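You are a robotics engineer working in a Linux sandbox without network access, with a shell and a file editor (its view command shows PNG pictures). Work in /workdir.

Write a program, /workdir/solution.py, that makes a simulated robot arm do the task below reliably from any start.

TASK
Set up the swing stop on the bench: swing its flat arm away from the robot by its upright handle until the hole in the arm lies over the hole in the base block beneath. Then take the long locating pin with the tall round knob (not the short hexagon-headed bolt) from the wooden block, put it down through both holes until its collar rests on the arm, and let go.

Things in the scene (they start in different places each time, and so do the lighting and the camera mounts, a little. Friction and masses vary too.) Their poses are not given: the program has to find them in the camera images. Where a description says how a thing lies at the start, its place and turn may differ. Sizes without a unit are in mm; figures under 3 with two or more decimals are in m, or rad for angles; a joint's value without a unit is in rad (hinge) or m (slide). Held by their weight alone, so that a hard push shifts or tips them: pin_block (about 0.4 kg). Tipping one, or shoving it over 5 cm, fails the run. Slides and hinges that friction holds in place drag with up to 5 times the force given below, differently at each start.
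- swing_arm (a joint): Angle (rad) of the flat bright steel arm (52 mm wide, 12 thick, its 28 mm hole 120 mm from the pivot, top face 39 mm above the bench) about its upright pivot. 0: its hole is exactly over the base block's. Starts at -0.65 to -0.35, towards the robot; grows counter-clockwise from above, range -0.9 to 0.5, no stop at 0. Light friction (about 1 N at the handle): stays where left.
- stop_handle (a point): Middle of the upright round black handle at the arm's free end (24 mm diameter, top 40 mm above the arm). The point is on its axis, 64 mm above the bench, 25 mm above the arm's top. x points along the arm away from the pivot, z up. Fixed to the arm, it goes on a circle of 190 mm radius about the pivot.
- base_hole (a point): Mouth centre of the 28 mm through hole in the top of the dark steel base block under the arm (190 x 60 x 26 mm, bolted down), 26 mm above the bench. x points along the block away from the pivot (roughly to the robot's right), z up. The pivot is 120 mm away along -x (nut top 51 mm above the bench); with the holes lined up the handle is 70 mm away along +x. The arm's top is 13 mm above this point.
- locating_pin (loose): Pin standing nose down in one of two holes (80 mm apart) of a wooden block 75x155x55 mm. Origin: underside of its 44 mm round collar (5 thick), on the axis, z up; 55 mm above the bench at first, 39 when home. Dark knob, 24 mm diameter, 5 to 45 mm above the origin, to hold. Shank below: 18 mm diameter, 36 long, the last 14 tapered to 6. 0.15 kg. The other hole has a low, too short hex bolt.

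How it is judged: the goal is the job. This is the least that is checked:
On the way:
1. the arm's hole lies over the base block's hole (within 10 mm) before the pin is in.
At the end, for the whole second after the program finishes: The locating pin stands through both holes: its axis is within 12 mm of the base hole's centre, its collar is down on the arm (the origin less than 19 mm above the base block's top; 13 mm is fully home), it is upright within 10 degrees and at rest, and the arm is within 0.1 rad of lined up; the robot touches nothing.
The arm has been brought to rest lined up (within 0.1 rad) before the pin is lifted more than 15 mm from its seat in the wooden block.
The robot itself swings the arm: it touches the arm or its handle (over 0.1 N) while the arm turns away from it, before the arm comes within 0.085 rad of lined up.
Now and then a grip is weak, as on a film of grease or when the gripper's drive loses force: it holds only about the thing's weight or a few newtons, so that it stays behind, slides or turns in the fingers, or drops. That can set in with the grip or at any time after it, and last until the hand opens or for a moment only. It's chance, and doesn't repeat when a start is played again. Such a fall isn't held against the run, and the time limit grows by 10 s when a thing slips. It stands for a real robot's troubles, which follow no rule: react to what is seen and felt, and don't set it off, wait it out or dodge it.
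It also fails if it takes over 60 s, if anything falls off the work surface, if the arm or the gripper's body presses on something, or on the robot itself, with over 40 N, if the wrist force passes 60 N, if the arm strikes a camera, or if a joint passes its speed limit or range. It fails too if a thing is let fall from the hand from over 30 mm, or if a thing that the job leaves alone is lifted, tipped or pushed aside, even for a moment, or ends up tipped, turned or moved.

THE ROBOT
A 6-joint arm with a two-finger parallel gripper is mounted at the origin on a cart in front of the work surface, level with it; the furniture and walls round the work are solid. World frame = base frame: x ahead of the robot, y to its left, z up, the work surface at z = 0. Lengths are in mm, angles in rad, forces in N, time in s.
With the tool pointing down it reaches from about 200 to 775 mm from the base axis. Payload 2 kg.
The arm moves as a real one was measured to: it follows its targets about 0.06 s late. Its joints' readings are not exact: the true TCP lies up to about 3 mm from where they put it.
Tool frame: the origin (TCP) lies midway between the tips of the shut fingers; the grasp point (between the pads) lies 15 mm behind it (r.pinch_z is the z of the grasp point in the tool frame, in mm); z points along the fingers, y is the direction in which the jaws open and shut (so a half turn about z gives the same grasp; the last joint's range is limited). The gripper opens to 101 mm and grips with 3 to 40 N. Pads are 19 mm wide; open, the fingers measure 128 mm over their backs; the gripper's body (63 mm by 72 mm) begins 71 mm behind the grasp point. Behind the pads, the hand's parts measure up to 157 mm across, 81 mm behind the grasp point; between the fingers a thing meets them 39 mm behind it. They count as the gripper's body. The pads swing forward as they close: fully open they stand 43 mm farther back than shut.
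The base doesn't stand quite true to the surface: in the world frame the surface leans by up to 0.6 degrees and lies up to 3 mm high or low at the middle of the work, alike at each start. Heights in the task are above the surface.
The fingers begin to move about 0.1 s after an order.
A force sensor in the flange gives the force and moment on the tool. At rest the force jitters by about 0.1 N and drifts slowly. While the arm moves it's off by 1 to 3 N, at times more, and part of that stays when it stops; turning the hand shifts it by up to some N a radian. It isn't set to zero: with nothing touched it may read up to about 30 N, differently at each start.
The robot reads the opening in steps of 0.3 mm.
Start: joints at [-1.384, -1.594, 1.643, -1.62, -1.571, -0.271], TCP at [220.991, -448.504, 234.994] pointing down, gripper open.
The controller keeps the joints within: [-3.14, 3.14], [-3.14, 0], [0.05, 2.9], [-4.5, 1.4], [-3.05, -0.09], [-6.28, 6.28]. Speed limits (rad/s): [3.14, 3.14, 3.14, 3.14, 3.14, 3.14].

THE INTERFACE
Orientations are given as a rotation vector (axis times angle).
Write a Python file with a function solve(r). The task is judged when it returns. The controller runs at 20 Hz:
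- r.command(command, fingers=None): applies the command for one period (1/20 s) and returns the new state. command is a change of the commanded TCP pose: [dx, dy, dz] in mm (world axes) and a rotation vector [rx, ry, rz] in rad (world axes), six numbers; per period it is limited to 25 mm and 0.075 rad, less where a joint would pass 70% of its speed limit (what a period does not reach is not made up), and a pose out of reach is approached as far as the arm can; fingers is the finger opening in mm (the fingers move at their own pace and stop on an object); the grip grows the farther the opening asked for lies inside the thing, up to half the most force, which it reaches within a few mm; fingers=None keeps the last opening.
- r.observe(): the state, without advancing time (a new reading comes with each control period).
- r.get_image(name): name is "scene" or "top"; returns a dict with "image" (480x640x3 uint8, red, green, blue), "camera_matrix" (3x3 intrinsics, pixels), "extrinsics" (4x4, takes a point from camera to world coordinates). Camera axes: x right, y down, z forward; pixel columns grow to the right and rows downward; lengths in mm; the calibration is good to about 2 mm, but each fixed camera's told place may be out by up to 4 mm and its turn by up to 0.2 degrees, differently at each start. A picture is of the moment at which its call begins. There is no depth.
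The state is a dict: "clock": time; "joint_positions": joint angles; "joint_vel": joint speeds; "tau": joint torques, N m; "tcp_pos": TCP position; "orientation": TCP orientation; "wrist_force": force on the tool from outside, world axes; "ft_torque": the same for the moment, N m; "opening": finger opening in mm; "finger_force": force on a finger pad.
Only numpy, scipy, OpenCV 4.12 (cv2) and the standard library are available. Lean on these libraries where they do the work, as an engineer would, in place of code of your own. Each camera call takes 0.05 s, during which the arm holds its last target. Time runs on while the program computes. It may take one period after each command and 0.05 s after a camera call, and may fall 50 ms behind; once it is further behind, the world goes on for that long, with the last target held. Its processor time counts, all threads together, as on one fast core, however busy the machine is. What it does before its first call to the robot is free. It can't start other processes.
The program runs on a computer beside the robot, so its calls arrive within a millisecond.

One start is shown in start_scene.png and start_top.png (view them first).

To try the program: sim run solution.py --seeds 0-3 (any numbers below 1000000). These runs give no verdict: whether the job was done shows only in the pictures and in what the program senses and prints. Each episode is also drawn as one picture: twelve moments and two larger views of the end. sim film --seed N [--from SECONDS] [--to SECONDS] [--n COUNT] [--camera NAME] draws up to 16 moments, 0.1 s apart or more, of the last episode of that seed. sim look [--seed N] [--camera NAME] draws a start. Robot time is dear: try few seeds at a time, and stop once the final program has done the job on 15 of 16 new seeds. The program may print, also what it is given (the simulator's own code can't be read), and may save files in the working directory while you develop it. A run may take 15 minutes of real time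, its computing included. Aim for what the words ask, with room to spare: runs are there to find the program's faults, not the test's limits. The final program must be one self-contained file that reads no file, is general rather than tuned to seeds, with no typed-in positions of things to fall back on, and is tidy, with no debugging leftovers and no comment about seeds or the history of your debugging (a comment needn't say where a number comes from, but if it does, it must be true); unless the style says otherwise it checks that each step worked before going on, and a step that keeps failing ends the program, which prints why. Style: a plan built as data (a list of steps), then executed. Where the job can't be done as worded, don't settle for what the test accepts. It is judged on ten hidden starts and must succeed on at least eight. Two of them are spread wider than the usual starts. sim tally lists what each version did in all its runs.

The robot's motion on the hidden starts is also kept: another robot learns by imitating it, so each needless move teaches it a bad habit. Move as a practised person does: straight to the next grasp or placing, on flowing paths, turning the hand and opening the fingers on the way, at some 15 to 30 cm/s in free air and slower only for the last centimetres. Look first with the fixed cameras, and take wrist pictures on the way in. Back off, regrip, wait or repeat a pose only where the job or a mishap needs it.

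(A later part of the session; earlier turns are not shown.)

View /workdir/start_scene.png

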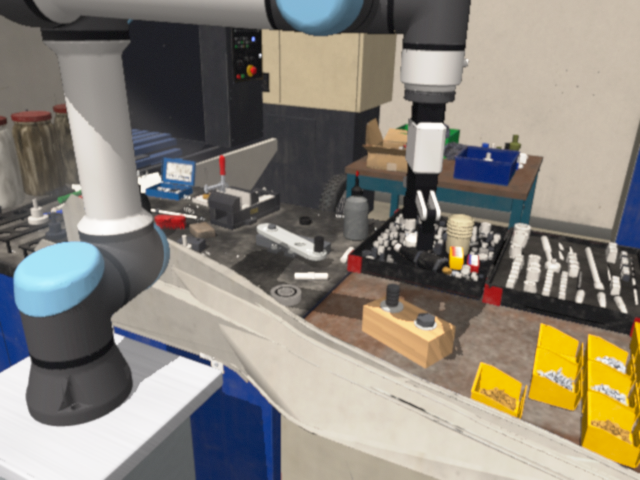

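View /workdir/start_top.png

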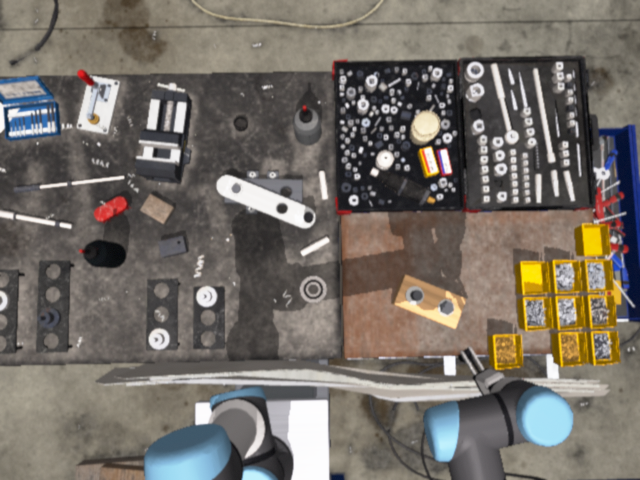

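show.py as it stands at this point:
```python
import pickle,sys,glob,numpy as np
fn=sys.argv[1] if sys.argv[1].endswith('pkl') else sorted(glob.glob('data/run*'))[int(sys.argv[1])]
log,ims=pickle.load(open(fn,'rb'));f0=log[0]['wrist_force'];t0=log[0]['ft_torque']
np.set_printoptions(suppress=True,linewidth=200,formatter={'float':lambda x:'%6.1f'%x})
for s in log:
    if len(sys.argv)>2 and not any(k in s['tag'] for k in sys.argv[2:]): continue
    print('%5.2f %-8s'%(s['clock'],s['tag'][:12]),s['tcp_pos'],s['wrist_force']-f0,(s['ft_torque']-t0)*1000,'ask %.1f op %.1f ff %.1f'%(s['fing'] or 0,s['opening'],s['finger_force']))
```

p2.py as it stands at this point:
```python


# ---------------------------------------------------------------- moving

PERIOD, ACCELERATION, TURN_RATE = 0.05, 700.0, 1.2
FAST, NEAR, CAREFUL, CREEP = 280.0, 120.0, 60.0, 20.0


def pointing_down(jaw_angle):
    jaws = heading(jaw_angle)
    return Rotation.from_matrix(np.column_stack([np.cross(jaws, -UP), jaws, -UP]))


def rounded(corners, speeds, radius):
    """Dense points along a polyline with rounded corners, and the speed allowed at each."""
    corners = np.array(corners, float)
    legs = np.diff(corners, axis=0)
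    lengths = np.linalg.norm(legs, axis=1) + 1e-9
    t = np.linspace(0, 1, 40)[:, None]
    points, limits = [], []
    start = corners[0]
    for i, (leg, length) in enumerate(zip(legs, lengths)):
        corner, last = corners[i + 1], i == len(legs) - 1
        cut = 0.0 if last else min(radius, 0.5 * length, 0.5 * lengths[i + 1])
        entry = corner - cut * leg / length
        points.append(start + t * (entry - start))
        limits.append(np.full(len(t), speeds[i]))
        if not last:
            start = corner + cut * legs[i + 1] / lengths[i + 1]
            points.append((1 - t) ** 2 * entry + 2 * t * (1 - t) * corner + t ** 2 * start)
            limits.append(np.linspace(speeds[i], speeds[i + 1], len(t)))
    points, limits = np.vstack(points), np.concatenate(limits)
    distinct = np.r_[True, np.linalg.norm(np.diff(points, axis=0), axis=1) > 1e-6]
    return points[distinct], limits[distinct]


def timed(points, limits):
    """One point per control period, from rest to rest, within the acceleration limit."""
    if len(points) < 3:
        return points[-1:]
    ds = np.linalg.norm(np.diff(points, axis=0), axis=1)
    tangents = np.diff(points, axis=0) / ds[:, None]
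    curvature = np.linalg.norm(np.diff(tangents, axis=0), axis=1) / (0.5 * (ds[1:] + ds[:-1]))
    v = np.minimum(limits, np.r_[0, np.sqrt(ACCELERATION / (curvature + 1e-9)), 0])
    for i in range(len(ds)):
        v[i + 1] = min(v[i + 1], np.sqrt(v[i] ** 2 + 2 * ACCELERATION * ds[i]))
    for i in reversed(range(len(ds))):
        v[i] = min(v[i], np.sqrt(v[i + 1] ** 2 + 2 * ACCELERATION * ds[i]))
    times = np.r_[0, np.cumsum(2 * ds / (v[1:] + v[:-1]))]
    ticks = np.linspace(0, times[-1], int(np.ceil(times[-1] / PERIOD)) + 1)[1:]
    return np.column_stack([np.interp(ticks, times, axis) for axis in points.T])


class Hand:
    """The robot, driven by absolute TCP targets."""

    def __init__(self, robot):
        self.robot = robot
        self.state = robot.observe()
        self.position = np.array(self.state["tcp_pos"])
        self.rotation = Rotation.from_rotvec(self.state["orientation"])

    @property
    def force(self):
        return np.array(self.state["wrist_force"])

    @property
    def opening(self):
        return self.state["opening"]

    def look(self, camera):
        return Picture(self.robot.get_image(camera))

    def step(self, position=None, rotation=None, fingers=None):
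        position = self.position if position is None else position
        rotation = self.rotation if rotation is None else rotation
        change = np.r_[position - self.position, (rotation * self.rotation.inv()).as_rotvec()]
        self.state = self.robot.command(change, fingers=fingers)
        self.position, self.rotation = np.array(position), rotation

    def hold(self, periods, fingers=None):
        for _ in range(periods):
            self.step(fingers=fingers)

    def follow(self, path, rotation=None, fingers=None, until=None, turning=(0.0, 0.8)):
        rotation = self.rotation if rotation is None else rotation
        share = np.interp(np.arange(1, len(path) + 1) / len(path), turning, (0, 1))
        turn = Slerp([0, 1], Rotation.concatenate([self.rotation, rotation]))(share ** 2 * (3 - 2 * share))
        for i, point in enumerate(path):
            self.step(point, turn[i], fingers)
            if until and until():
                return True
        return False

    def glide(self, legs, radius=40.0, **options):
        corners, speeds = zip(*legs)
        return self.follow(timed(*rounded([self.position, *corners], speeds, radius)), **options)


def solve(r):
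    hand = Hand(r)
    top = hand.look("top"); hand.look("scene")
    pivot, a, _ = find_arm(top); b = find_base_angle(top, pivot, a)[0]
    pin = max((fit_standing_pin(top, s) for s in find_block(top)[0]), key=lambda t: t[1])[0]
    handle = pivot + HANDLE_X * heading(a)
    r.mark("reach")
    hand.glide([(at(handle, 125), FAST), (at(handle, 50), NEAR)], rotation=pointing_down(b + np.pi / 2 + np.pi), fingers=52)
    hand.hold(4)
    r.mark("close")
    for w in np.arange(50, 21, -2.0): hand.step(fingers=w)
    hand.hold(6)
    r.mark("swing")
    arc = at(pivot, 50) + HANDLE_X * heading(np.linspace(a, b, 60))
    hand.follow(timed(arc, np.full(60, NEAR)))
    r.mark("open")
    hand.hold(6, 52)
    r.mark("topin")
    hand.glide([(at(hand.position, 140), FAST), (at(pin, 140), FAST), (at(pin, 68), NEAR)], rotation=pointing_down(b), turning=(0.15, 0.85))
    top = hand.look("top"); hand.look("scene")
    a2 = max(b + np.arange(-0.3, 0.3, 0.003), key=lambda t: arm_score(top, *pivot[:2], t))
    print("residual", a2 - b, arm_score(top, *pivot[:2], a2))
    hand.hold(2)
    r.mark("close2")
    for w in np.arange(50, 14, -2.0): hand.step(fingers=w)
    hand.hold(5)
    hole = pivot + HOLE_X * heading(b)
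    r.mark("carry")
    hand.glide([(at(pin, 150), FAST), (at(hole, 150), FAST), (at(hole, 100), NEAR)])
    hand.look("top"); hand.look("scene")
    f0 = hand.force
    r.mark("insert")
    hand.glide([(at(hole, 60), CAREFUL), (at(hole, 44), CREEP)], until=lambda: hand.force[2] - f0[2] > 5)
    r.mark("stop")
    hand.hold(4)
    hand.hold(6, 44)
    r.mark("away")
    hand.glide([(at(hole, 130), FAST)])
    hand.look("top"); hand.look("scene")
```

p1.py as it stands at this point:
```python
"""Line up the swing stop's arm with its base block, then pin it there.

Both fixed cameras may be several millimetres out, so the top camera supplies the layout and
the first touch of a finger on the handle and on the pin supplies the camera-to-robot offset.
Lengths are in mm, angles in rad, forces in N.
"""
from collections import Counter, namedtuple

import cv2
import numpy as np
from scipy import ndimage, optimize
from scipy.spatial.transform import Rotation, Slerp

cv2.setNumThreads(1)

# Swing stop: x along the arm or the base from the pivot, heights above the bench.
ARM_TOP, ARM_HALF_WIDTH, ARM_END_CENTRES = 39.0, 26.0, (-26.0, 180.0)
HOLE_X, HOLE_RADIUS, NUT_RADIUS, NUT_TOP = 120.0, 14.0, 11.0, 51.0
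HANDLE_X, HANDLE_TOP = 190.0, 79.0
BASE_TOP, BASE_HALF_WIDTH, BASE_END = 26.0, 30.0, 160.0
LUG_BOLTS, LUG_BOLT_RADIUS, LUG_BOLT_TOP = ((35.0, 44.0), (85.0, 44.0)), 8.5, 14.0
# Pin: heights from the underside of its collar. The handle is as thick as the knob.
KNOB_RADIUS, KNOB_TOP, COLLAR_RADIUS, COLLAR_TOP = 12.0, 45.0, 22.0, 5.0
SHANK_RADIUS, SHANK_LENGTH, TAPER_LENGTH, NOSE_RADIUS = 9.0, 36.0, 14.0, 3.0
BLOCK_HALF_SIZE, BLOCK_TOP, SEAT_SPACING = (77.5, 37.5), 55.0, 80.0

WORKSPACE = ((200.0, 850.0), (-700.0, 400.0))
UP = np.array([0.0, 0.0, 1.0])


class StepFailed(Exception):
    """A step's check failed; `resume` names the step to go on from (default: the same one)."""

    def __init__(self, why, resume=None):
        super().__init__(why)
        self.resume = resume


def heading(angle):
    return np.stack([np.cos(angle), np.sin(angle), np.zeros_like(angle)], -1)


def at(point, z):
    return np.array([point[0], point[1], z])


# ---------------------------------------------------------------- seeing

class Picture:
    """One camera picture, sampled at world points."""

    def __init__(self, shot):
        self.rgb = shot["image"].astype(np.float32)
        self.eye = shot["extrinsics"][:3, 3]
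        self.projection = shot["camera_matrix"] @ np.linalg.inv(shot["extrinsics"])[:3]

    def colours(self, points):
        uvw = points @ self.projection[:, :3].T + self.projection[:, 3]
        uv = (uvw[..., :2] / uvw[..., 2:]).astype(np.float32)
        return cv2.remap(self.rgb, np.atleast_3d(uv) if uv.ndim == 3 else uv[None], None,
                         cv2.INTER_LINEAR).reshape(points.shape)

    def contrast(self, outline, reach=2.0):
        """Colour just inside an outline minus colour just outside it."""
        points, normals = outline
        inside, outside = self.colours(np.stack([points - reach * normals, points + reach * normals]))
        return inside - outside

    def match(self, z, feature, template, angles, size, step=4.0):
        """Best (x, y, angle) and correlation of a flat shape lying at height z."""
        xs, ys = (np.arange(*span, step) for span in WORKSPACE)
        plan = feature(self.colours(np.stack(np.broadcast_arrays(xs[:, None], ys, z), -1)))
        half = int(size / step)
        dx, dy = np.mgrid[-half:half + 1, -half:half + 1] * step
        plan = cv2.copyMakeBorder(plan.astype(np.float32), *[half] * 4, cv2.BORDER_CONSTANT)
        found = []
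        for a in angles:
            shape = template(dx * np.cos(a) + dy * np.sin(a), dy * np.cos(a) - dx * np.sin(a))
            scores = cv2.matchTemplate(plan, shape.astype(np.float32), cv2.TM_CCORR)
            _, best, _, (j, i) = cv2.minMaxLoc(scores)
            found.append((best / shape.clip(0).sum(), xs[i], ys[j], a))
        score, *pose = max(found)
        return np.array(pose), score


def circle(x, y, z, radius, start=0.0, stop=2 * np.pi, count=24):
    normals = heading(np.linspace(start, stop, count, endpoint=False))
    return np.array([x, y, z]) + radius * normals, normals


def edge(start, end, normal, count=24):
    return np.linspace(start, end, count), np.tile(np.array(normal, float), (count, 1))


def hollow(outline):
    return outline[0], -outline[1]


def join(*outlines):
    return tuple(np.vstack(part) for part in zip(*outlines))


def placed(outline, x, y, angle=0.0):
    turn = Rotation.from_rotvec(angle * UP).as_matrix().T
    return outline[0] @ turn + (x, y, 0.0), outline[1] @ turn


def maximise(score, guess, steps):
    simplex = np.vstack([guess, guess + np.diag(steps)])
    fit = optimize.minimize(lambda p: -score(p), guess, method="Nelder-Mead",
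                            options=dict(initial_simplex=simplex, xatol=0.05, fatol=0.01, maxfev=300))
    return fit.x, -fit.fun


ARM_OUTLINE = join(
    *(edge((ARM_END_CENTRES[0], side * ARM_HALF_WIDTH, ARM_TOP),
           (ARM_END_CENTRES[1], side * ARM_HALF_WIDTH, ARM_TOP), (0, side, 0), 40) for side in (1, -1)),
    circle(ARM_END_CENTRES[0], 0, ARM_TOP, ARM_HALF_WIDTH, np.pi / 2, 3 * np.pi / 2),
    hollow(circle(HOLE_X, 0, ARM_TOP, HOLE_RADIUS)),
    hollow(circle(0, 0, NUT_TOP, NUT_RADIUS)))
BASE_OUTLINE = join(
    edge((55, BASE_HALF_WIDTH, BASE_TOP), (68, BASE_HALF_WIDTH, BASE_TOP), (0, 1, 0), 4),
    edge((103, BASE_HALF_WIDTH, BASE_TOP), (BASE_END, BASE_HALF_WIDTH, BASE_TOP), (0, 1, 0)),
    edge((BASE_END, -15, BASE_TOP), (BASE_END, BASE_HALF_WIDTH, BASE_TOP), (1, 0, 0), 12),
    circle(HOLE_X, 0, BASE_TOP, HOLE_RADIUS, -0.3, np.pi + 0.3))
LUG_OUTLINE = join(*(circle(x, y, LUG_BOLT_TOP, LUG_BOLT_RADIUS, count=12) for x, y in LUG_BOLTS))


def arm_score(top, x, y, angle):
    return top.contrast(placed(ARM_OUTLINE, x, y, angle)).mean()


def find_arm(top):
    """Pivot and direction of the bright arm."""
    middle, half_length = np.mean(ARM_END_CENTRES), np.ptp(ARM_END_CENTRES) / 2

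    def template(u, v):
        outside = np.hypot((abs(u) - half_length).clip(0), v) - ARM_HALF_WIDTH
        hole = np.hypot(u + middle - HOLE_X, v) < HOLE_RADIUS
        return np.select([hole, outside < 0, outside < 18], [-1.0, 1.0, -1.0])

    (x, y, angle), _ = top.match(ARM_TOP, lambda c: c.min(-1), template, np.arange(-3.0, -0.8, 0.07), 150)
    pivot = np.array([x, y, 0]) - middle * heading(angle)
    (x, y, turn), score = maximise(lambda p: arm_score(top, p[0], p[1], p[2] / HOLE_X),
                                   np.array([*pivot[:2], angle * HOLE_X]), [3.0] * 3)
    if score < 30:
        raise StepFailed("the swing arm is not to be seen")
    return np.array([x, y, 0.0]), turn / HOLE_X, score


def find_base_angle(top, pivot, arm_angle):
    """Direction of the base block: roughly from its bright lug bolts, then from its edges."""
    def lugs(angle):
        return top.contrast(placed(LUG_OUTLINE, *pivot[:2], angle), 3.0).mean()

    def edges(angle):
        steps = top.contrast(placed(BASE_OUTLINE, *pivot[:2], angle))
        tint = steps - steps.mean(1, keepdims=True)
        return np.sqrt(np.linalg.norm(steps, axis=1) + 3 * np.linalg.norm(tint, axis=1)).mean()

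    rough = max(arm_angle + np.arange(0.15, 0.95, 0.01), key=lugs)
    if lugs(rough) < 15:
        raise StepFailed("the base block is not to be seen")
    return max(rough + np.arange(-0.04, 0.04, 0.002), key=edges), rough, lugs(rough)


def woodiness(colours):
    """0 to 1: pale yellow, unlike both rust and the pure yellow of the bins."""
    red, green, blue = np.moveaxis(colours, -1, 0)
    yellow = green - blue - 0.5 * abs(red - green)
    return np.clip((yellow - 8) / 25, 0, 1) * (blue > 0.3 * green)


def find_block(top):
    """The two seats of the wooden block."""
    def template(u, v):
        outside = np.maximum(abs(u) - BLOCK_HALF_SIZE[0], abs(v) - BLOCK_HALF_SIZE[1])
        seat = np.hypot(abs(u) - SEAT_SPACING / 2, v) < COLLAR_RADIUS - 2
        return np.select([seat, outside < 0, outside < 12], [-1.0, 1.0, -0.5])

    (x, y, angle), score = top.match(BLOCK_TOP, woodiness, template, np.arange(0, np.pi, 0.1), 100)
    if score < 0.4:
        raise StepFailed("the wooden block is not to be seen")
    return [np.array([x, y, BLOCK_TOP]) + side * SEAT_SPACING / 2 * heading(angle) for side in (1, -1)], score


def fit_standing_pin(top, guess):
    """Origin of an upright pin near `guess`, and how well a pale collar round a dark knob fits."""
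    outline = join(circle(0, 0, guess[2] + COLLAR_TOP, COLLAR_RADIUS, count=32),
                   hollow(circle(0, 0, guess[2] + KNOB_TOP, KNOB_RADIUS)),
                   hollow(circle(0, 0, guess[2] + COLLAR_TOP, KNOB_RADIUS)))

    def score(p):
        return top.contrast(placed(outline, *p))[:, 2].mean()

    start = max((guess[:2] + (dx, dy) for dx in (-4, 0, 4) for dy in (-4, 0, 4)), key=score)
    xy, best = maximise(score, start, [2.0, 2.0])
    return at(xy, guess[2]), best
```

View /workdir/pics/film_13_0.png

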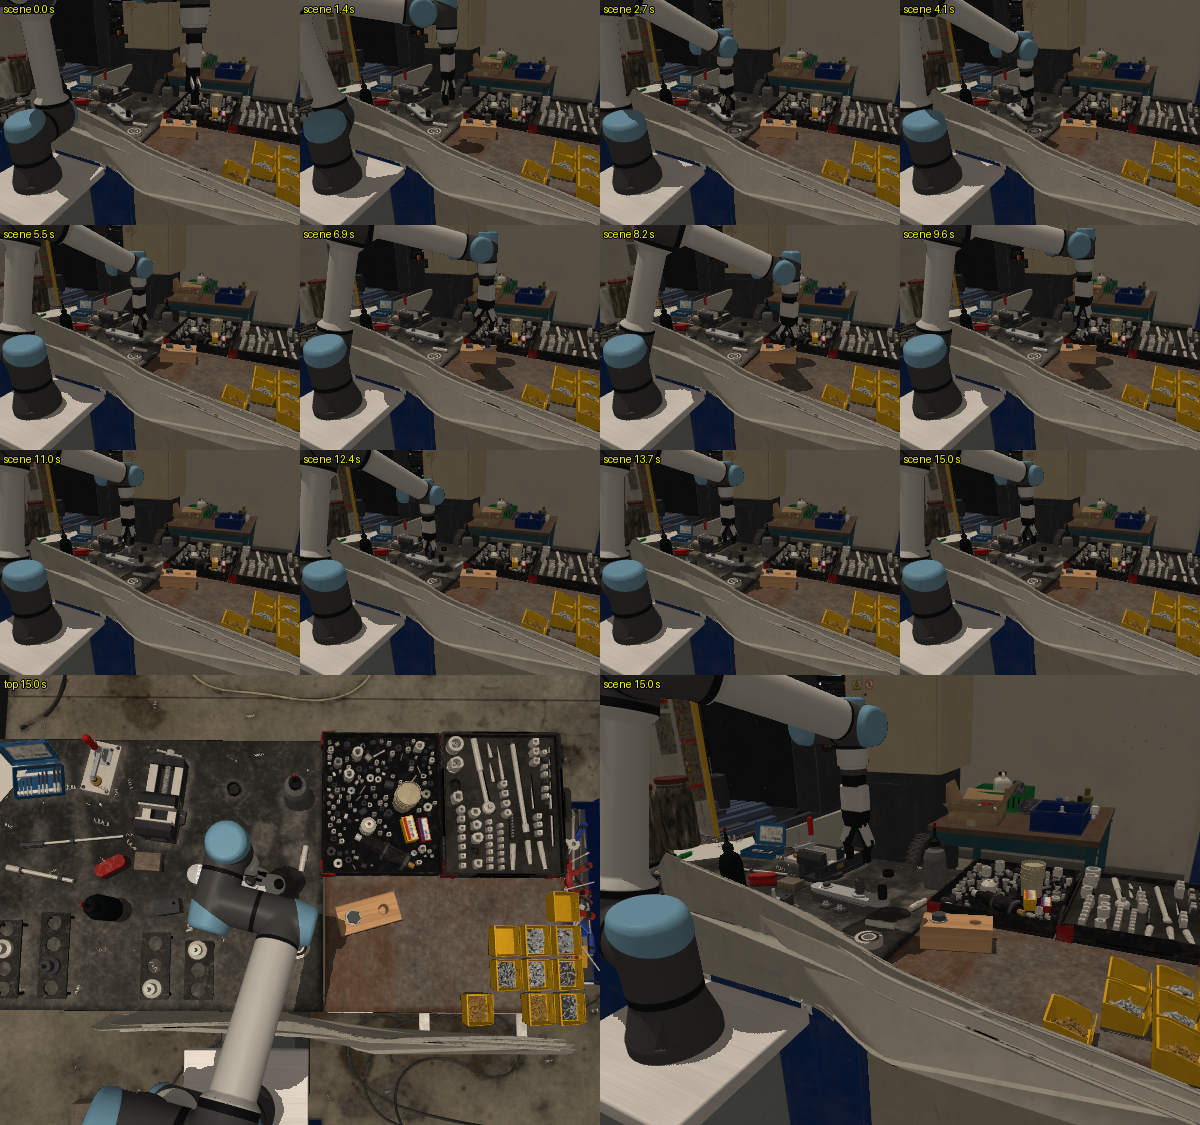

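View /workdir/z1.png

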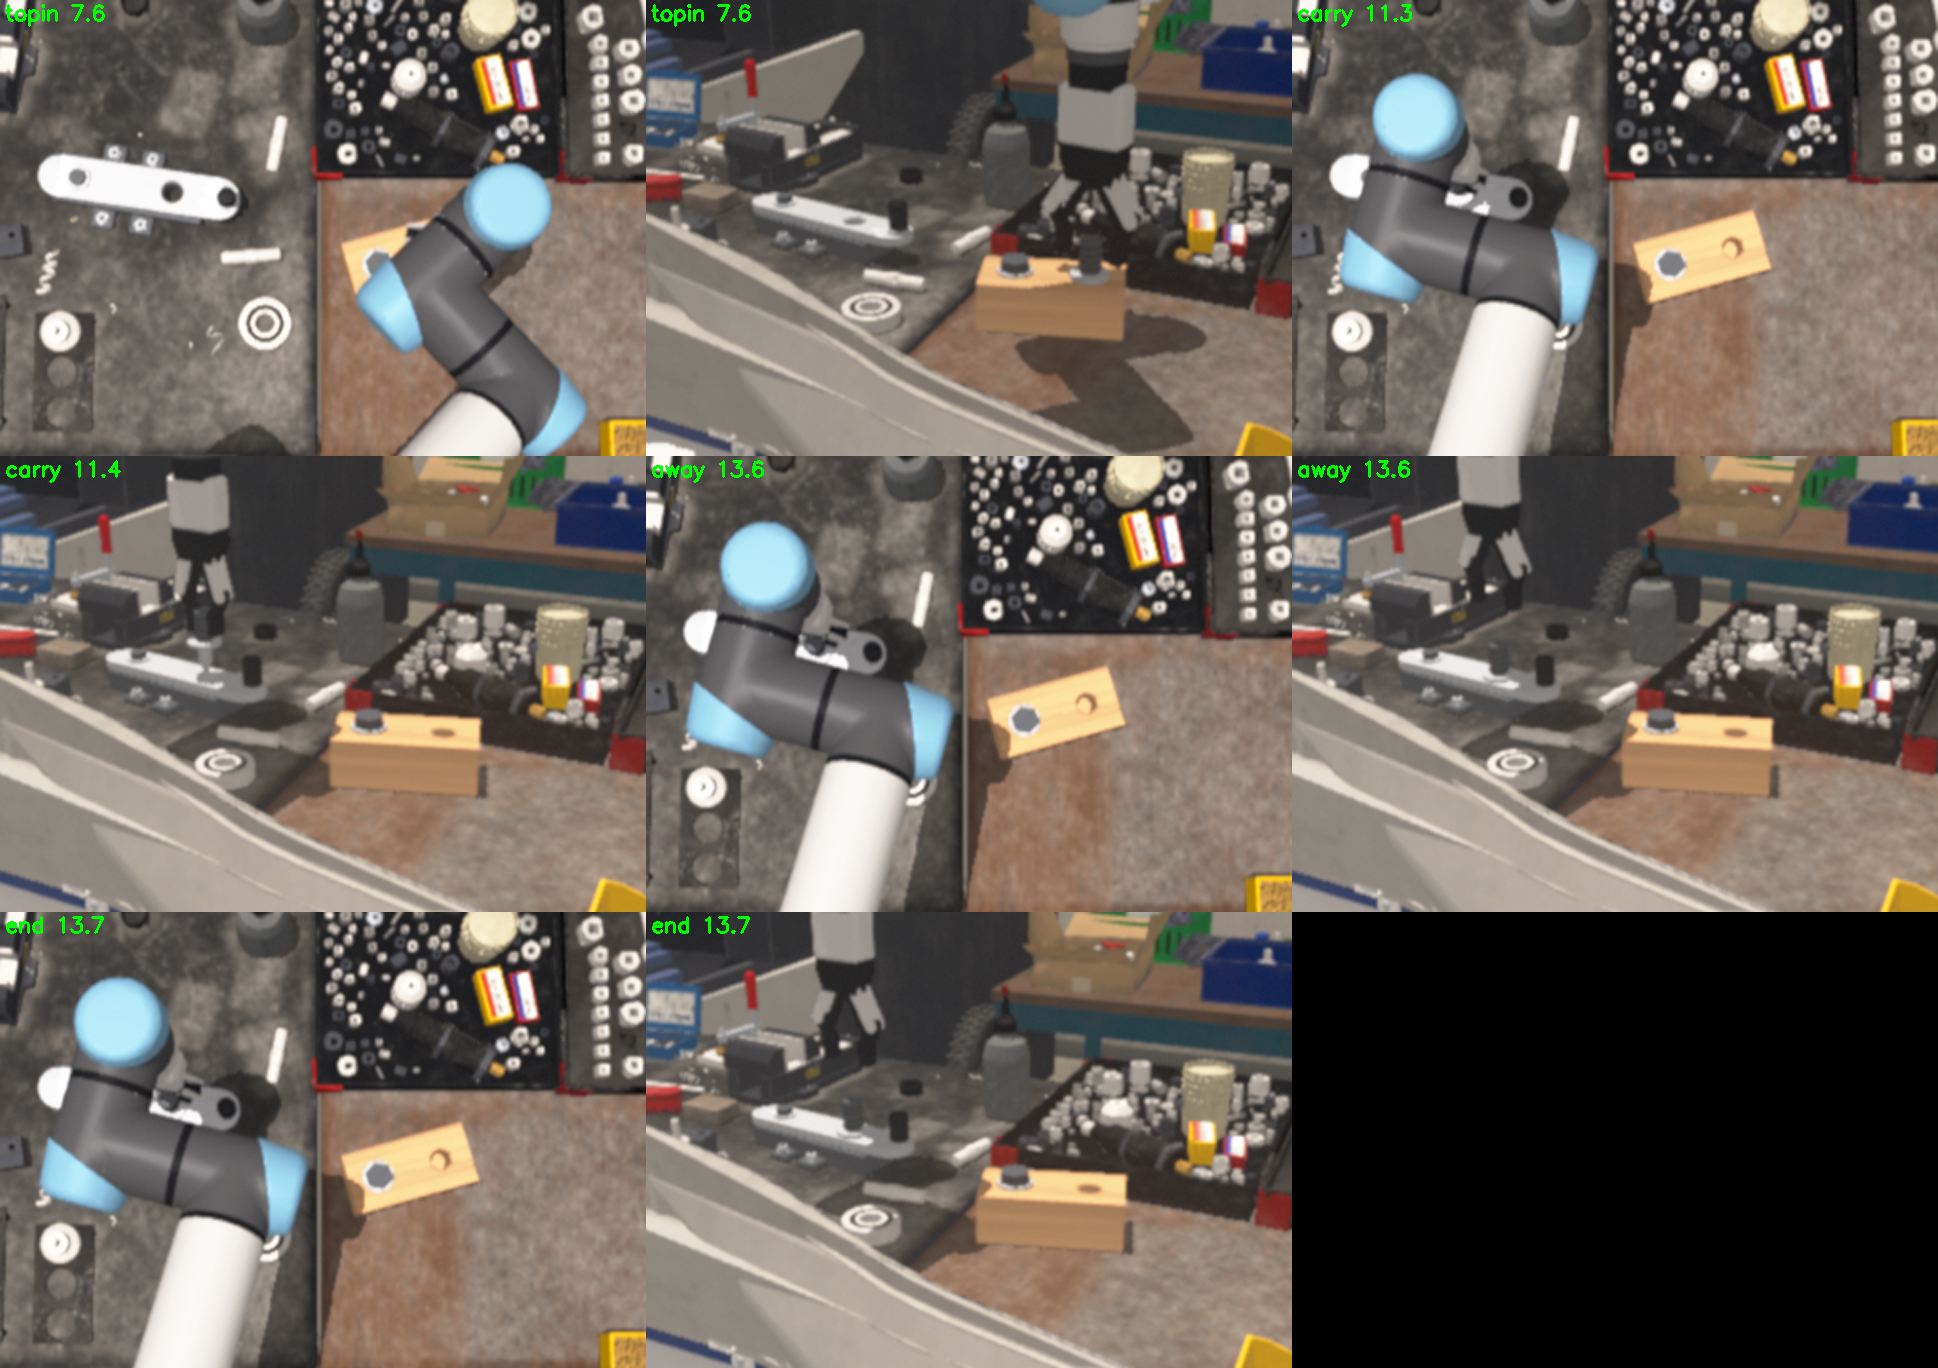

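```bash
cd /workdir; python3 - <<'E'
s=open('p2.py').read()
s=s[:s.index('def solve')].replace("FAST, NEAR, CAREFUL, CREEP = 280.0, 120.0, 60.0, 20.0","FAST, NEAR, CAREFUL, CREEP = 280.0, 150.0, 70.0, 18.0")
s=s.replace('''def pointing_down(jaw_angle):
    jaws = heading(jaw_angle)
    return Rotation.from_matrix(np.column_stack([np.cross(jaws, -UP), jaws, -UP]))
''','''def tool_rotation(jaws, fingers=-UP):
    return Rotation.from_matrix(np.column_stack([np.cross(jaws, fingers), jaws, fingers]))
''')
s+='''    def nearest_grasp(self, jaw_angle):
        """Pointing down with the jaws along `jaw_angle`, by the smaller turn."""
        jaws = heading(jaw_angle)
        return tool_rotation(jaws if jaws @ self.rotation.as_matrix()[:, 1] >= 0 else -jaws)

    def holding(self):
        return abs(self.opening - 2 * KNOB_RADIUS) < 4 and self.state["finger_force"] > 0

    def close_centred(self, grip):
        """Close on a knob, centring the hand on it from the first finger's touch.

        Returns the shift of the hand, or None if there is no knob between the fingers.
        """
        across, jaws, _ = self.rotation.as_matrix().T
        start, shift, asked = self.position, np.zeros(3), self.opening
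        while self.opening > 2 * KNOB_RADIUS - 4:
            moment = np.array(self.state["ft_torque"])
            asked = max(asked - CLOSING_STEP, GRIP_FIRM)
            self.step(fingers=asked)
            if self.state["finger_force"] > 0.1:
                side = np.sign((moment - self.state["ft_torque"]) @ across)
                shift = side * jaws * max(0.0, (self.opening + CLOSING_STEP / 2) / 2 - KNOB_RADIUS)
                break
        for share in (0.6, 1.0, 1.0):
            self.step(start + share * shift, fingers=grip)
        return shift if self.holding() else None

    def let_go(self, opening=GRIP_OPEN):
        self.hold(4, opening)
'''
s=s.replace("\n\n    def nearest_grasp","\n    def nearest_grasp")
s=s.replace("70.0, 18.0\n","70.0, 18.0\nGRIP_OPEN, GRIP_LIGHT, GRIP_FIRM, CLOSING_STEP = 50.0, 23.5, 16.0, 2.5\n")
open('p2.py','w').write(s)
E
cat > p3.py <<'E'


# ---------------------------------------------------------------- the job

HANDLE_GRIP_Z = 52.0       # TCP height on the handle
KNOB_GRIP = 13.0           # TCP height above the pin's origin
EMPTY_Z = 140.0            # TCP height for travelling empty
CARRY_Z = 168.0            # clears the handle even if the pin has slid down in the fingers
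LINED_UP = 0.035           # rad


class Job:
    """What is known of the scene, and the steps that work on it."""

    def __init__(self, robot):
        self.hand = Hand(robot)
        self.offset = np.zeros(3)      # robot position minus camera position of a point

    def on_arm(self, radius, angle, z):
        return at(self.pivot + self.offset + radius * heading(angle), z)

    def hole(self, z):
        return self.on_arm(HOLE_X, (self.arm_angle + self.base_angle) / 2, z)

    def reach(self, target, rotation):
        """Rise if low, cross over with the fingers open, and come down on `target`."""
        hand = self.hand
        legs = [(at(target, EMPTY_Z), FAST), (target, NEAR)]
        if np.linalg.norm((target - hand.position)[:2]) < 15:
            legs = [(at(target, max(hand.position[2] - 2, target[2] + 2)), NEAR), (target, NEAR)]
        elif hand.position[2] < EMPTY_Z:
            legs.insert(0, (at(hand.position, EMPTY_Z), FAST))
        recent = deque([hand.force[2]], maxlen=4)

        def bumped():
            recent.append(hand.force[2])
            return recent[-1] - recent[0] > 10

        if hand.glide(legs, rotation=rotation, fingers=GRIP_OPEN, until=bumped, turning=(0.1, 0.8)):
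            hand.glide([(at(hand.position, EMPTY_Z), NEAR)])
            return False
        return True

    def survey(self):
        top = self.hand.look("top")
        self.pivot, self.arm_angle, _ = find_arm(top)
        self.base_angle = find_base_angle(top, self.pivot, self.arm_angle)[0]
        self.pin = max((fit_standing_pin(top, s) for s in find_block(top)[0]), key=lambda t: t[1])[0]

    def grip_handle(self):
        """The jaws close across the base block: the direction in which the arm has to be right."""
        hand = self.hand
        if not self.reach(self.on_arm(HANDLE_X, self.arm_angle, HANDLE_GRIP_Z),
                          hand.nearest_grasp(self.base_angle + np.pi / 2)):
            raise StepFailed("the hand met something on its way to the handle")
        shift = hand.close_centred(GRIP_LIGHT)
        if shift is None:
            hand.let_go()
            raise StepFailed("the handle is not between the fingers")
        self.offset = self.offset + shift
        print("handle shift", shift.round(1))

    def swing_arm(self):
        """The round handle turns between the lightly closed pads."""
        hand = self.hand
        arc = np.array([self.on_arm(HANDLE_X, a, HANDLE_GRIP_Z)
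                        for a in np.linspace(self.arm_angle, self.base_angle, 60)])
        before = hand.force
        jammed = hand.follow(timed(arc, np.full(len(arc), NEAR)),
                             until=lambda: np.linalg.norm(hand.force - before) > 30)
        hand.step()
        hand.let_go()
        if jammed:
            print("the arm resisted the swing")

    def go_to_pin(self):
        if not self.reach(self.pin + self.offset + KNOB_GRIP * UP, self.hand.nearest_grasp(self.base_angle)):
            raise StepFailed("the hand met something on its way to the pin")

    def check_lined_up(self):
        top = self.hand.look("top")
        self.arm_angle, score = track_arm(top, self.pivot, self.base_angle)
        error = self.arm_angle - self.base_angle
        print("residual %.3f score %.0f" % (error, score))
        if abs(error) > LINED_UP:
            raise StepFailed(f"the arm is {error:.2f} rad from lined up", "grip handle")
        self.offset = self.offset - HANDLE_X * error * heading(self.base_angle + np.pi / 2)

    def grip_pin(self):
        shift = self.hand.close_centred(GRIP_FIRM)
        if shift is None:
            self.hand.let_go()
            raise StepFailed("the knob is not between the fingers", "go to pin")
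        self.offset = self.offset + shift
        print("pin shift", shift.round(1))

    def carry_pin(self):
        hand, seat = self.hand, self.hand.position
        legs = [(at(seat, CARRY_Z), FAST), (self.hole(CARRY_Z), FAST), (self.hole(ARM_TOP + SHANK_LENGTH + KNOB_GRIP + 30), NEAR)]
        if hand.glide(legs, radius=35.0, until=lambda: not hand.holding()):
            print("lost at", hand.position)
            hand.let_go()
            if np.linalg.norm((hand.position - seat)[:2]) < 8:
                raise StepFailed("the pin stayed behind", "go to pin")
            raise StepFailed("the pin fell", "stop")

    def insert_pin(self):
        hand = self.hand
        home = ARM_TOP + KNOB_GRIP
        free = hand.force
        while hand.position[2] > home - 14 and hand.holding():
            felt = hand.force - free
            if felt[2] > 6:
                break
            speed = np.interp(hand.position[2] - home, (7, 20), (CREEP, CAREFUL))
            hand.step(hand.position - speed * PERIOD * UP)
        print("stopped at", hand.position[2] - home, felt.round(1), hand.holding())

    def release(self):
        self.hand.let_go(44.0)
        self.hand.glide([(at(self.hand.position, 115), FAST)])


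Step = namedtuple("Step", "name action tries")

PLAN = [
    Step("survey", Job.survey, 3),
    Step("grip handle", Job.grip_handle, 3),
    Step("swing arm", Job.swing_arm, 3),
    Step("go to pin", Job.go_to_pin, 3),
    Step("check lined up", Job.check_lined_up, 3),
    Step("grip pin", Job.grip_pin, 3),
    Step("carry pin", Job.carry_pin, 4),
    Step("insert pin", Job.insert_pin, 4),
    Step("release", Job.release, 3),
]


def solve(r):
    job, failures = Job(r), Counter()
    names = [step.name for step in PLAN]
    index = 0
    while index < len(PLAN):
        step = PLAN[index]
        r.mark(step.name)
        try:
            step.action(job)
            index += 1
        except StepFailed as failure:
            failures[step.name] += 1
            print(f"{step.name}: {failure}")
            if failures[step.name] >= step.tries or failure.resume == "stop":
                print(f"Giving up: '{step.name}' failed {step.tries} times.")
                return
            index = names.index(failure.resume or step.name)
    print("Done: the pin is home.")
E
sed -i 's/import Counter, namedtuple/import Counter, deque, namedtuple/' p1.py
cat >> p1.py <<'E'


def track_arm(top, pivot, base_angle):
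    """Direction of the arm about a known pivot."""
    def score(angle):
        return arm_score(top, *pivot[:2], angle)

    rough = max(base_angle + np.arange(-0.9, 0.5, 0.025), key=score)
    angle = max(rough + np.arange(-0.024, 0.025, 0.002), key=score)
    return angle, score(angle)
E
cat p1.py p2.py p3.py wrap.py > dev.py; sim run dev.py --seeds 1-8 | grep -v drawn
```

```text
seed 1: ran (14.63 s, 0.08 s of it while the program computed)
  peaks (forces smoothed over 0.04 s; joint_speed as a share of its limit): {'wrist_N': 11.42, 'joint_speed': 0.32}
  printed:
    handle shift [1.2 0.2 0. ]
    residual 0.004 score 79
    grip pin: the knob is not between the fingers
    residual 0.004 score 79
    pin shift [ 1.  -6.1 -0. ]
    stopped at 2.7010879999999986 [-2.7  1.  12.9] True
    Done: the pin is home.
    data/run_1799223599155.pkl
seed 2: ran (13.97 s, 0.07 s of it while the program computed)
  peaks (forces smoothed over 0.04 s; joint_speed as a share of its limit): {'wrist_N': 17.44, 'joint_speed': 0.35}
  printed:
    handle shift [-4.9  0.7 -0. ]
    residual -0.002 score 83
    pin shift [-0.3 -2.4  0. ]
    stopped at 2.7010879999999986 [-3.   0.6 17.8] True
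    Done: the pin is home.
    data/run_1799223600010.pkl
seed 3: ran (13.58 s, 0.08 s of it while the program computed)
  peaks (forces smoothed over 0.04 s; joint_speed as a share of its limit): {'wrist_N': 11.0, 'joint_speed': 0.32}
  printed:
    handle shift [-1.2 -0.  -0. ]
    residual 0.000 score 86
    pin shift [-0.   0.3  0. ]
    stopped at 2.7010879999999986 [-1.6  0.2  6.4] True
    Done: the pin is home.
    data/run_1799223597056.pkl
seed 4: ran (12.67 s, 0.07 s of it while the program computed)
  peaks (forces smoothed over 0.04 s; joint_speed as a share of its limit): {'wrist_N': 11.65, 'joint_speed': 0.4}
  printed:
    handle shift [ 3.7 -0.5 -0. ]
    residual -0.002 score 87
    pin shift [ 0.   0.3 -0. ]
    stopped at 5.401087999999994 [-1.8 -0.5 11.8] True
    Done: the pin is home.
    data/run_1799223600339.pkl
seed 5: ran (14.42 s, 0.07 s of it while the program computed)
  peaks (forces smoothed over 0.04 s; joint_speed as a share of its limit): {'wrist_N': 11.62, 'joint_speed': 0.57}
  printed:
    handle shift [-0.3  0.   0. ]
    residual -0.002 score 85
    pin shift [-0.  -0.3  0. ]
    stopped at 3.601087999999997 [-2.   0.1 11.5] True
    Done: the pin is home.
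    data/run_1799223615089.pkl
seed 6: ran (12.92 s, 0.07 s of it while the program computed)
  peaks (forces smoothed over 0.04 s; joint_speed as a share of its limit): {'wrist_N': 12.01, 'joint_speed': 0.39}
  printed:
    handle shift [-2.4  0.1 -0. ]
    residual 0.000 score 87
    pin shift [0.  0.3 0. ]
    stopped at 1.801088 [-2.4 -0.1 13.5] True
    Done: the pin is home.
    data/run_1799223614768.pkl
seed 7: ran (13.72 s, 0.07 s of it while the program computed)
  peaks (forces smoothed over 0.04 s; joint_speed as a share of its limit): {'wrist_N': 12.25, 'joint_speed': 0.32}
  printed:
    handle shift [-2.4  0.2 -0. ]
    residual 0.002 score 87
    pin shift [ 0.   0.3 -0. ]
    stopped at 2.7010879999999986 [-0.9  0.4 12.6] True
    Done: the pin is home.
    data/run_1799223617246.pkl
seed 8: ran (13.87 s, 0.07 s of it while the program computed)
  peaks (forces smoothed over 0.04 s; joint_speed as a share of its limit): {'wrist_N': 12.21, 'joint_speed': 0.3}
  printed:
    handle shift [-0.3 -0.  -0. ]
    residual -0.002 score 87
    pin shift [-0.   0.3  0. ]
    stopped at 2.7010879999999986 [-1.7 -0.5 12.7] True
    Done: the pin is home.
    data/run_1799223619059.pkl
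8 run
```

```bash
cd /workdir; python3 show.py data/run_1799223599155.pkl "grip" "swing" "check" | awk '$1>2.6' ; for f in data/run_17992236*.pkl data/run_179922359*; do python3 show.py $f carry | awk '{o[$(NF-2)]++; if(m==""||$NF<m)m=$NF; if($NF>M)M=$NF} END{for(k in o)printf "%s ",k; print m,M}'; done;  python3 show.py data/run_1799223600339.pkl "grip pin" insert
```

```text
 2.63 grip handle [ 546.4  -79.1   73.4] [  -0.2    0.3    0.4] [ 130.1 -144.9   20.5] ask 50.0 op 50.0 ff 0.0
 2.68 grip handle [ 546.3  -79.0   66.3] [  -0.3   -0.5   -0.2] [ 133.3 -136.2   21.4] ask 50.0 op 50.0 ff 0.0
 2.73 grip handle [ 546.2  -79.0   60.2] [  -0.9   -0.1   -0.6] [ 142.1 -125.6    9.2] ask 50.0 op 50.0 ff 0.0
 2.78 grip handle [ 546.1  -79.0   55.8] [  -0.5    0.5   -0.1] [ 137.4 -135.3   12.1] ask 50.0 op 50.0 ff 0.0
 2.83 grip handle [ 546.1  -79.0   53.1] [  -0.3    0.3   -0.9] [ 132.3 -129.2   20.0] ask 50.0 op 50.0 ff 0.0
 2.88 grip handle [ 546.1  -79.0   52.0] [  -0.8    0.3   -0.4] [ 127.8 -128.3   19.3] ask 47.5 op 50.0 ff 0.0
 2.93 grip handle [ 546.2  -79.0   51.8] [  -0.8    0.1    0.0] [ 131.2 -137.0   22.8] ask 45.0 op 50.0 ff 0.0
 2.98 grip handle [ 546.3  -79.0   51.9] [  -0.8    0.2   -0.1] [ 133.0 -146.7   16.5] ask 42.5 op 47.6 ff 0.0
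 3.03 grip handle [ 546.3  -79.1   52.0] [  -0.4    0.4   -0.0] [ 143.3 -136.0   24.7] ask 40.0 op 45.1 ff 0.0
 3.08 grip handle [ 546.3  -79.1   52.0] [  -0.4   -0.0   -0.1] [ 133.9 -141.7   16.3] ask 37.5 op 42.7 ff 0.0
 3.13 grip handle [ 546.3  -79.1   52.0] [  -0.9    0.1    0.2] [ 133.4 -136.3   23.7] ask 35.0 op 40.0 ff 0.0
 3.18 grip handle [ 546.3  -79.1   52.0] [  -0.6    0.4   -0.0] [ 139.9 -136.4   21.0] ask 32.5 op 37.6 ff 0.0
 3.23 grip handle [ 546.3  -79.1   52.0] [  -0.4    0.2   -0.2] [ 140.1 -136.7   17.1] ask 30.0 op 35.1 ff 0.0
 3.28 grip handle [ 546.3  -79.1   52.0] [  -0.6    0.3   -0.1] [ 127.1 -139.3   22.1] ask 27.5 op 32.7 ff 0.0
 3.33 grip handle [ 546.3  -79.1   52.0] [  -0.6    0.2   -0.1] [ 136.8 -143.7   20.7] ask 25.0 op 30.0 ff 0.0
 3.38 grip handle [ 546.3  -79.1   52.0] [  -0.5    0.1   -0.2] [ 134.7 -134.2   17.3] ask 22.5 op 27.6 ff 0.0
 3.43 grip handle [ 546.5  -79.0   52.1] [   1.0    1.4    0.7] [ 472.8 -671.4   30.6] ask 20.0 op 25.1 ff 0.8
 3.48 grip handle [ 546.7  -78.9   52.2] [  -1.7    1.9    3.6] [ 631.7  102.8   34.1] ask 23.5 op 23.3 ff 13.4
 3.53 grip handle [ 547.1  -79.0   52.3] [  -3.0   -0.1    3.9] [  41.5  395.2  107.5] ask 23.5 op 23.3 ff 18.2
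 3.58 grip handle [ 547.4  -79.0   52.2] [  -2.9   -1.0    2.7] [-213.6  538.1  108.0] ask 23.5 op 23.6 ff 5.3
 3.63 swing arm [ 547.6  -79.2   52.2] [  -3.2   -1.1    2.6] [-297.9  710.0   98.5] ask 23.5 op 23.6 ff 4.9
 3.68 swing arm [ 548.6  -79.6   52.1] [  -3.9   -1.4    2.0] [-404.6  807.7  110.8] ask 23.5 op 23.6 ff 4.9
 3.73 swing arm [ 550.6  -80.5   52.1] [  -4.7   -2.0    1.8] [-665.7 1027.7  120.9] ask 23.5 op 23.6 ff 5.2
 3.78 swing arm [ 554.2  -82.1   52.1] [  -5.2   -3.1    1.8] [-1103.5 1221.4  138.7] ask 23.5 op 23.6 ff 5.7
 3.83 swing arm [ 559.5  -84.3   52.2] [  -6.1   -5.5    1.3] [-1682.4 1403.9  160.5] ask 23.5 op 23.6 ff 6.5
 3.88 swing arm [ 566.0  -86.7   52.2] [  -6.1   -8.0    1.9] [-2328.2 1464.6  191.4] ask 23.5 op 23.6 ff 7.2
 3.93 swing arm [ 573.0  -89.0   52.2] [  -6.6   -7.4    0.4] [-2083.6 1305.1  186.2] ask 23.5 op 23.6 ff 7.6
 3.98 swing arm [ 580.3  -90.5   52.2] [  -5.0   -4.5    1.9] [-1456.4  959.2  173.8] ask 23.5 op 23.6 ff 7.7
 4.03 swing arm [ 587.6  -91.9   52.2] [  -4.2   -3.5    1.6] [-1219.0  820.4  171.1] ask 23.5 op 23.6 ff 7.4
 4.08 swing arm [ 594.8  -93.0   52.2] [  -3.5   -3.8    1.8] [-1044.4  698.8  150.9] ask 23.5 op 23.6 ff 6.5
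 4.13 swing arm [ 602.1  -93.9   52.2] [  -2.9   -3.3    1.6] [-912.0  579.4  116.6] ask 23.5 op 23.6 ff 5.1
 4.18 swing arm [ 609.4  -94.4   52.1] [  -2.9   -3.3    1.3] [-767.0  479.8   81.3] ask 23.5 op 23.6 ff 3.7
 4.23 swing arm [ 616.8  -94.7   52.1] [  -2.2   -3.0    0.5] [-618.4  429.5   79.0] ask 23.5 op 23.6 ff 3.2
 4.28 swing arm [ 624.1  -94.7   52.1] [  -2.6   -2.4    0.8] [-684.6  452.2  107.5] ask 23.5 op 23.6 ff 4.2
 4.33 swing arm [ 631.4  -94.6   52.1] [  -3.1   -3.2    1.9] [-746.1  467.4  154.8] ask 23.5 op 23.6 ff 5.8
 4.38 swing arm [ 638.4  -94.1   52.1] [  -2.2   -2.1    2.1] [-646.1  371.4  172.7] ask 23.5 op 23.6 ff 6.8
 4.43 swing arm [ 644.3  -93.5   52.1] [  -1.8   -2.7    2.2] [-565.8  299.7  197.5] ask 23.5 op 23.6 ff 7.3
 4.48 swing arm [ 648.6  -93.0   52.1] [  -1.7   -2.1    2.5] [-510.0  241.8  192.3] ask 23.5 op 23.6 ff 7.4
 4.53 swing arm [ 651.0  -92.6   52.2] [  -1.8   -2.1    2.9] [-514.5  304.3  188.2] ask 23.5 op 23.6 ff 7.5
 4.58 swing arm [ 652.3  -92.4   52.2] [  -1.7   -2.1    3.1] [-500.6  288.0  185.2] ask 23.5 op 23.6 ff 7.5
 4.63 swing arm [ 652.5  -92.4   52.2] [  -2.3   -2.1    2.7] [-549.4  358.1  191.8] ask 50.0 op 23.6 ff 7.5
 4.68 swing arm [ 652.5  -92.4   52.2] [  -1.6   -2.1    1.9] [-577.4   92.0  194.8] ask 50.0 op 23.6 ff 7.4
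 4.73 swing arm [ 652.5  -92.1   52.1] [  -0.6    0.1   -0.3] [ 161.0 -128.1   25.7] ask 50.0 op 28.8 ff 0.0
 4.78 swing arm [ 652.4  -92.0   52.0] [  -0.6    0.3   -0.4] [ 147.5 -137.7   21.5] ask 50.0 op 35.1 ff 0.0
 7.18 grip pin [ 497.4 -344.0   67.8] [  -6.0    2.2   -0.3] [  90.9 -150.5  103.4] ask 47.5 op 50.0 ff 0.0
 7.23 grip pin [ 497.5 -344.0   67.9] [  -5.7    2.1   -0.1] [  90.2 -145.4  101.2] ask 45.0 op 50.0 ff 0.0
 7.28 grip pin [ 497.5 -344.1   68.0] [  -5.6    2.2   -0.1] [ 100.9 -153.5   97.6] ask 42.5 op 47.6 ff 0.0
 7.33 grip pin [ 497.5 -344.1   68.0] [  -5.8    2.4   -0.2] [  88.3 -155.4  107.4] ask 40.0 op 45.1 ff 0.0
 7.38 grip pin [ 497.5 -344.1   68.0] [  -5.8    2.4   -0.0] [ 103.2 -149.0  109.1] ask 37.5 op 42.7 ff 0.0
 7.43 grip pin [ 497.5 -344.1   68.0] [  -5.6    2.4    0.1] [  87.2 -141.7  102.5] ask 35.0 op 40.0 ff 0.0
 7.48 grip pin [ 497.5 -344.1   68.0] [  -5.6    1.9    0.6] [ -51.6 -189.9  101.7] ask 32.5 op 37.6 ff 0.2
 7.53 grip pin [ 497.6 -344.7   68.0] [  -6.2    4.1   -0.5] [ 381.2  -93.5   95.4] ask 16.0 op 35.1 ff 0.0
 7.58 grip pin [ 498.2 -347.8   68.1] [  -5.8    2.4   -0.2] [  66.3 -153.7   95.1] ask 16.0 op 32.7 ff 0.0
 7.63 grip pin [ 498.6 -350.7   68.1] [  -5.4    1.4   -0.6] [-113.4 -183.8   98.7] ask 16.0 op 27.6 ff 0.0
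 7.68 grip pin [ 498.7 -351.6   68.2] [  -5.5    1.5    1.1] [ -56.5  -98.5  103.5] ask 50.0 op 23.3 ff 17.8
 7.73 grip pin [ 498.8 -351.6   68.2] [  -5.0    2.7    2.4] [  65.0 -225.1   94.6] ask 50.0 op 23.3 ff 18.3
 7.78 grip pin [ 498.7 -351.5   68.1] [  -5.3    2.3   -0.2] [  92.1 -147.6   94.5] ask 50.0 op 28.2 ff 0.0
 7.83 grip pin [ 498.7 -351.4   68.0] [  -5.3    2.6   -0.1] [ 104.5 -141.8   89.0] ask 50.0 op 34.5 ff 0.0
 8.23 grip pin [ 496.7 -344.1   68.0] [  -5.3    2.7   -0.4] [  99.3 -148.7  106.7] ask 47.5 op 50.0 ff 0.0
 8.28 grip pin [ 496.7 -344.2   68.0] [  -5.5    2.6   -0.1] [  96.6 -158.5   98.4] ask 45.0 op 50.0 ff 0.0
 8.33 grip pin [ 496.7 -344.2   68.0] [  -5.3    2.4   -0.1] [  93.2 -154.3  103.1] ask 42.5 op 47.6 ff 0.0
 8.38 grip pin [ 496.7 -344.2   68.0] [  -5.4    2.4   -0.1] [  86.3 -145.1   97.5] ask 40.0 op 45.1 ff 0.0
 8.43 grip pin [ 496.7 -344.2   68.0] [  -5.3    2.6   -0.2] [  85.2 -150.4  101.0] ask 37.5 op 42.7 ff 0.0
 8.48 grip pin [ 496.7 -344.2   68.0] [  -5.4    2.4   -0.3] [  87.0 -154.6   96.5] ask 35.0 op 40.0 ff 0.0
 8.53 grip pin [ 496.8 -344.2   68.0] [  -5.3    2.2    0.0] [  56.5 -184.8   99.6] ask 32.5 op 37.6 ff 0.0
 8.58 grip pin [ 496.8 -344.3   68.1] [  -5.4    1.9    0.4] [ -78.1 -186.5   97.5] ask 30.0 op 35.1 ff 0.2
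 8.63 grip pin [ 496.8 -344.8   68.1] [  -6.0    4.3    0.0] [ 339.7 -105.1   97.8] ask 16.0 op 32.7 ff 0.0
 8.68 grip pin [ 497.3 -347.4   68.1] [  -5.4    2.5   -0.7] [  72.8 -162.8   96.0] ask 16.0 op 30.0 ff 0.0
 8.73 grip pin [ 497.7 -349.7   68.1] [  -5.0    7.5    0.9] [1398.9 -163.8   96.7] ask 16.0 op 25.1 ff 1.0
23.0 17.9 18.0
23.0 16.2 19.8
23.0 17.8 17.8
23.3 17.9 17.9
23.0 17.9 17.9
23.3 17.8 17.9
23.0 17.9 17.9
23.3 18.1 18.1
 6.53 grip pin [ 431.7 -241.6   67.8] [   3.2    5.8   -0.4] [ 278.2 -159.0   21.1] ask 47.5 op 50.0 ff 0.0
 6.58 grip pin [ 431.8 -241.6   67.9] [   3.2    6.1   -0.4] [ 272.9 -159.4   29.5] ask 45.0 op 50.0 ff 0.0
 6.62 grip pin [ 431.8 -241.7   68.0] [   3.0    6.0    0.0] [ 269.5 -156.8   23.5] ask 42.5 op 47.6 ff 0.0
 6.67 grip pin [ 431.8 -241.7   68.0] [   3.0    5.8   -0.1] [ 268.4 -160.6   28.7] ask 40.0 op 45.1 ff 0.0
 6.72 grip pin [ 431.8 -241.7   68.0] [   3.2    5.8   -0.2] [ 269.6 -157.4   27.8] ask 37.5 op 42.7 ff 0.0
 6.78 grip pin [ 431.8 -241.7   68.0] [   2.9    6.0   -0.2] [ 268.4 -167.9   22.7] ask 35.0 op 40.0 ff 0.0
 6.83 grip pin [ 431.8 -241.7   68.0] [   3.1    5.8   -0.1] [ 277.0 -159.1   19.2] ask 32.5 op 37.6 ff 0.0
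 6.88 grip pin [ 431.8 -241.7   68.0] [   3.2    5.9   -0.3] [ 277.5 -151.8   24.2] ask 30.0 op 35.1 ff 0.0
 6.92 grip pin [ 431.8 -241.7   68.0] [   3.2    5.8   -0.2] [ 270.4 -158.3   27.5] ask 27.5 op 32.7 ff 0.0
 6.97 grip pin [ 431.8 -241.7   68.0] [   3.1    5.7   -0.1] [ 271.0 -164.8   22.0] ask 25.0 op 30.0 ff 0.0
 7.03 grip pin [ 431.8 -241.7   68.0] [   3.0    5.8   -0.2] [ 264.5 -155.1   22.7] ask 22.5 op 27.6 ff 0.0
 7.08 grip pin [ 431.9 -241.7   68.0] [   3.1    5.7    0.1] [ 259.5 -159.7   27.4] ask 20.0 op 25.1 ff 0.0
 7.12 grip pin [ 431.9 -241.8   68.2] [   3.2    5.7    1.8] [ 304.7 -133.3   32.9] ask 17.5 op 23.3 ff 12.7
 7.17 grip pin [ 432.0 -241.7   68.2] [   3.1    5.7    2.2] [ 218.6 -128.7   32.0] ask 16.0 op 23.0 ff 17.9
 7.22 grip pin [ 432.0 -241.7   68.2] [   3.2    5.0    1.9] [  67.9 -166.0   23.8] ask 16.0 op 23.0 ff 17.8
 7.28 grip pin [ 432.0 -241.6   68.2] [   3.1    5.1    2.1] [  90.1 -163.5   24.3] ask 16.0 op 23.0 ff 17.8
 9.47 insert pin [ 633.2  -81.2  117.2] [   3.5    6.0   -0.3] [ 269.5 -175.9   21.0] ask 16.0 op 23.0 ff 19.8
 9.53 insert pin [ 633.5  -81.3  114.6] [   3.6    5.6   -1.1] [ 262.7 -187.5   27.5] ask 16.0 op 23.0 ff 19.8
 9.57 insert pin [ 633.4  -81.3  111.1] [   3.3    5.5   -1.1] [ 264.7 -178.1   17.7] ask 16.0 op 23.0 ff 19.8
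 9.62 insert pin [ 633.4  -81.2  107.6] [   3.5    5.7   -1.5] [ 268.3 -171.4   16.9] ask 16.0 op 23.0 ff 19.8
 9.68 insert pin [ 633.3  -81.2  104.0] [   3.5    5.9   -1.4] [ 280.0 -179.3   20.9] ask 16.0 op 23.0 ff 19.8
 9.72 insert pin [ 633.3  -81.2  100.5] [   3.0    6.1   -1.8] [ 269.0 -158.3   26.1] ask 16.0 op 23.0 ff 19.8
 9.78 insert pin [ 633.3  -81.2   97.0] [   3.2    5.7   -1.4] [ 268.8 -168.8   28.5] ask 16.0 op 23.0 ff 19.8
 9.82 insert pin [ 633.3  -81.2   93.5] [   3.3    5.2   -1.9] [ 273.1 -183.9   21.0] ask 16.0 op 23.0 ff 19.8
 9.88 insert pin [ 633.3  -81.2   90.0] [   2.5    5.6   -1.4] [ 270.4 -169.1   24.3] ask 16.0 op 23.0 ff 19.8
 9.93 insert pin [ 633.3  -81.2   86.5] [   3.3    5.8   -1.6] [ 283.5 -169.6   30.6] ask 16.0 op 23.0 ff 19.8
 9.97 insert pin [ 633.3  -81.2   83.0] [   3.1    5.5   -1.3] [ 264.0 -191.2   25.3] ask 16.0 op 23.0 ff 19.8
10.03 insert pin [ 633.3  -81.2   79.5] [   2.4    5.5   -1.7] [ 274.2 -162.2   25.6] ask 16.0 op 23.0 ff 19.8
10.07 insert pin [ 633.3  -81.2   76.0] [   2.6    5.7   -1.9] [ 284.2 -174.2   26.1] ask 16.0 op 23.0 ff 19.8
10.12 insert pin [ 633.3  -81.2   72.5] [   3.0    6.1   -1.6] [ 274.0 -163.7   17.2] ask 16.0 op 23.0 ff 19.8
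10.18 insert pin [ 633.3  -81.2   69.1] [   3.0    5.7   -1.7] [ 279.9 -179.3   26.0] ask 16.0 op 23.0 ff 19.8
10.22 insert pin [ 633.3  -81.2   66.1] [   3.3    6.6   -2.0] [ 270.4 -168.7   23.5] ask 16.0 op 23.0 ff 19.8
10.28 insert pin [ 633.2  -81.2   63.7] [   2.7    6.0   -2.3] [ 273.4 -171.6   29.3] ask 16.0 op 23.0 ff 19.8
10.32 insert pin [ 633.3  -81.2   61.8] [   3.0    5.7   -2.6] [ 269.8 -167.5   20.0] ask 16.0 op 23.0 ff 19.8
10.38 insert pin [ 633.3  -81.2   60.3] [   2.8    5.9   -2.4] [ 275.8 -170.0   23.7] ask 16.0 op 23.0 ff 19.8
10.43 insert pin [ 633.3  -81.2   59.1] [   2.9    5.9   -2.3] [ 263.0 -161.0   25.5] ask 16.0 op 23.0 ff 19.8
10.47 insert pin [ 633.5  -81.3   58.4] [   1.3    5.9    9.3] [ 472.6  260.0   33.9] ask 16.0 op 23.0 ff 21.1
```

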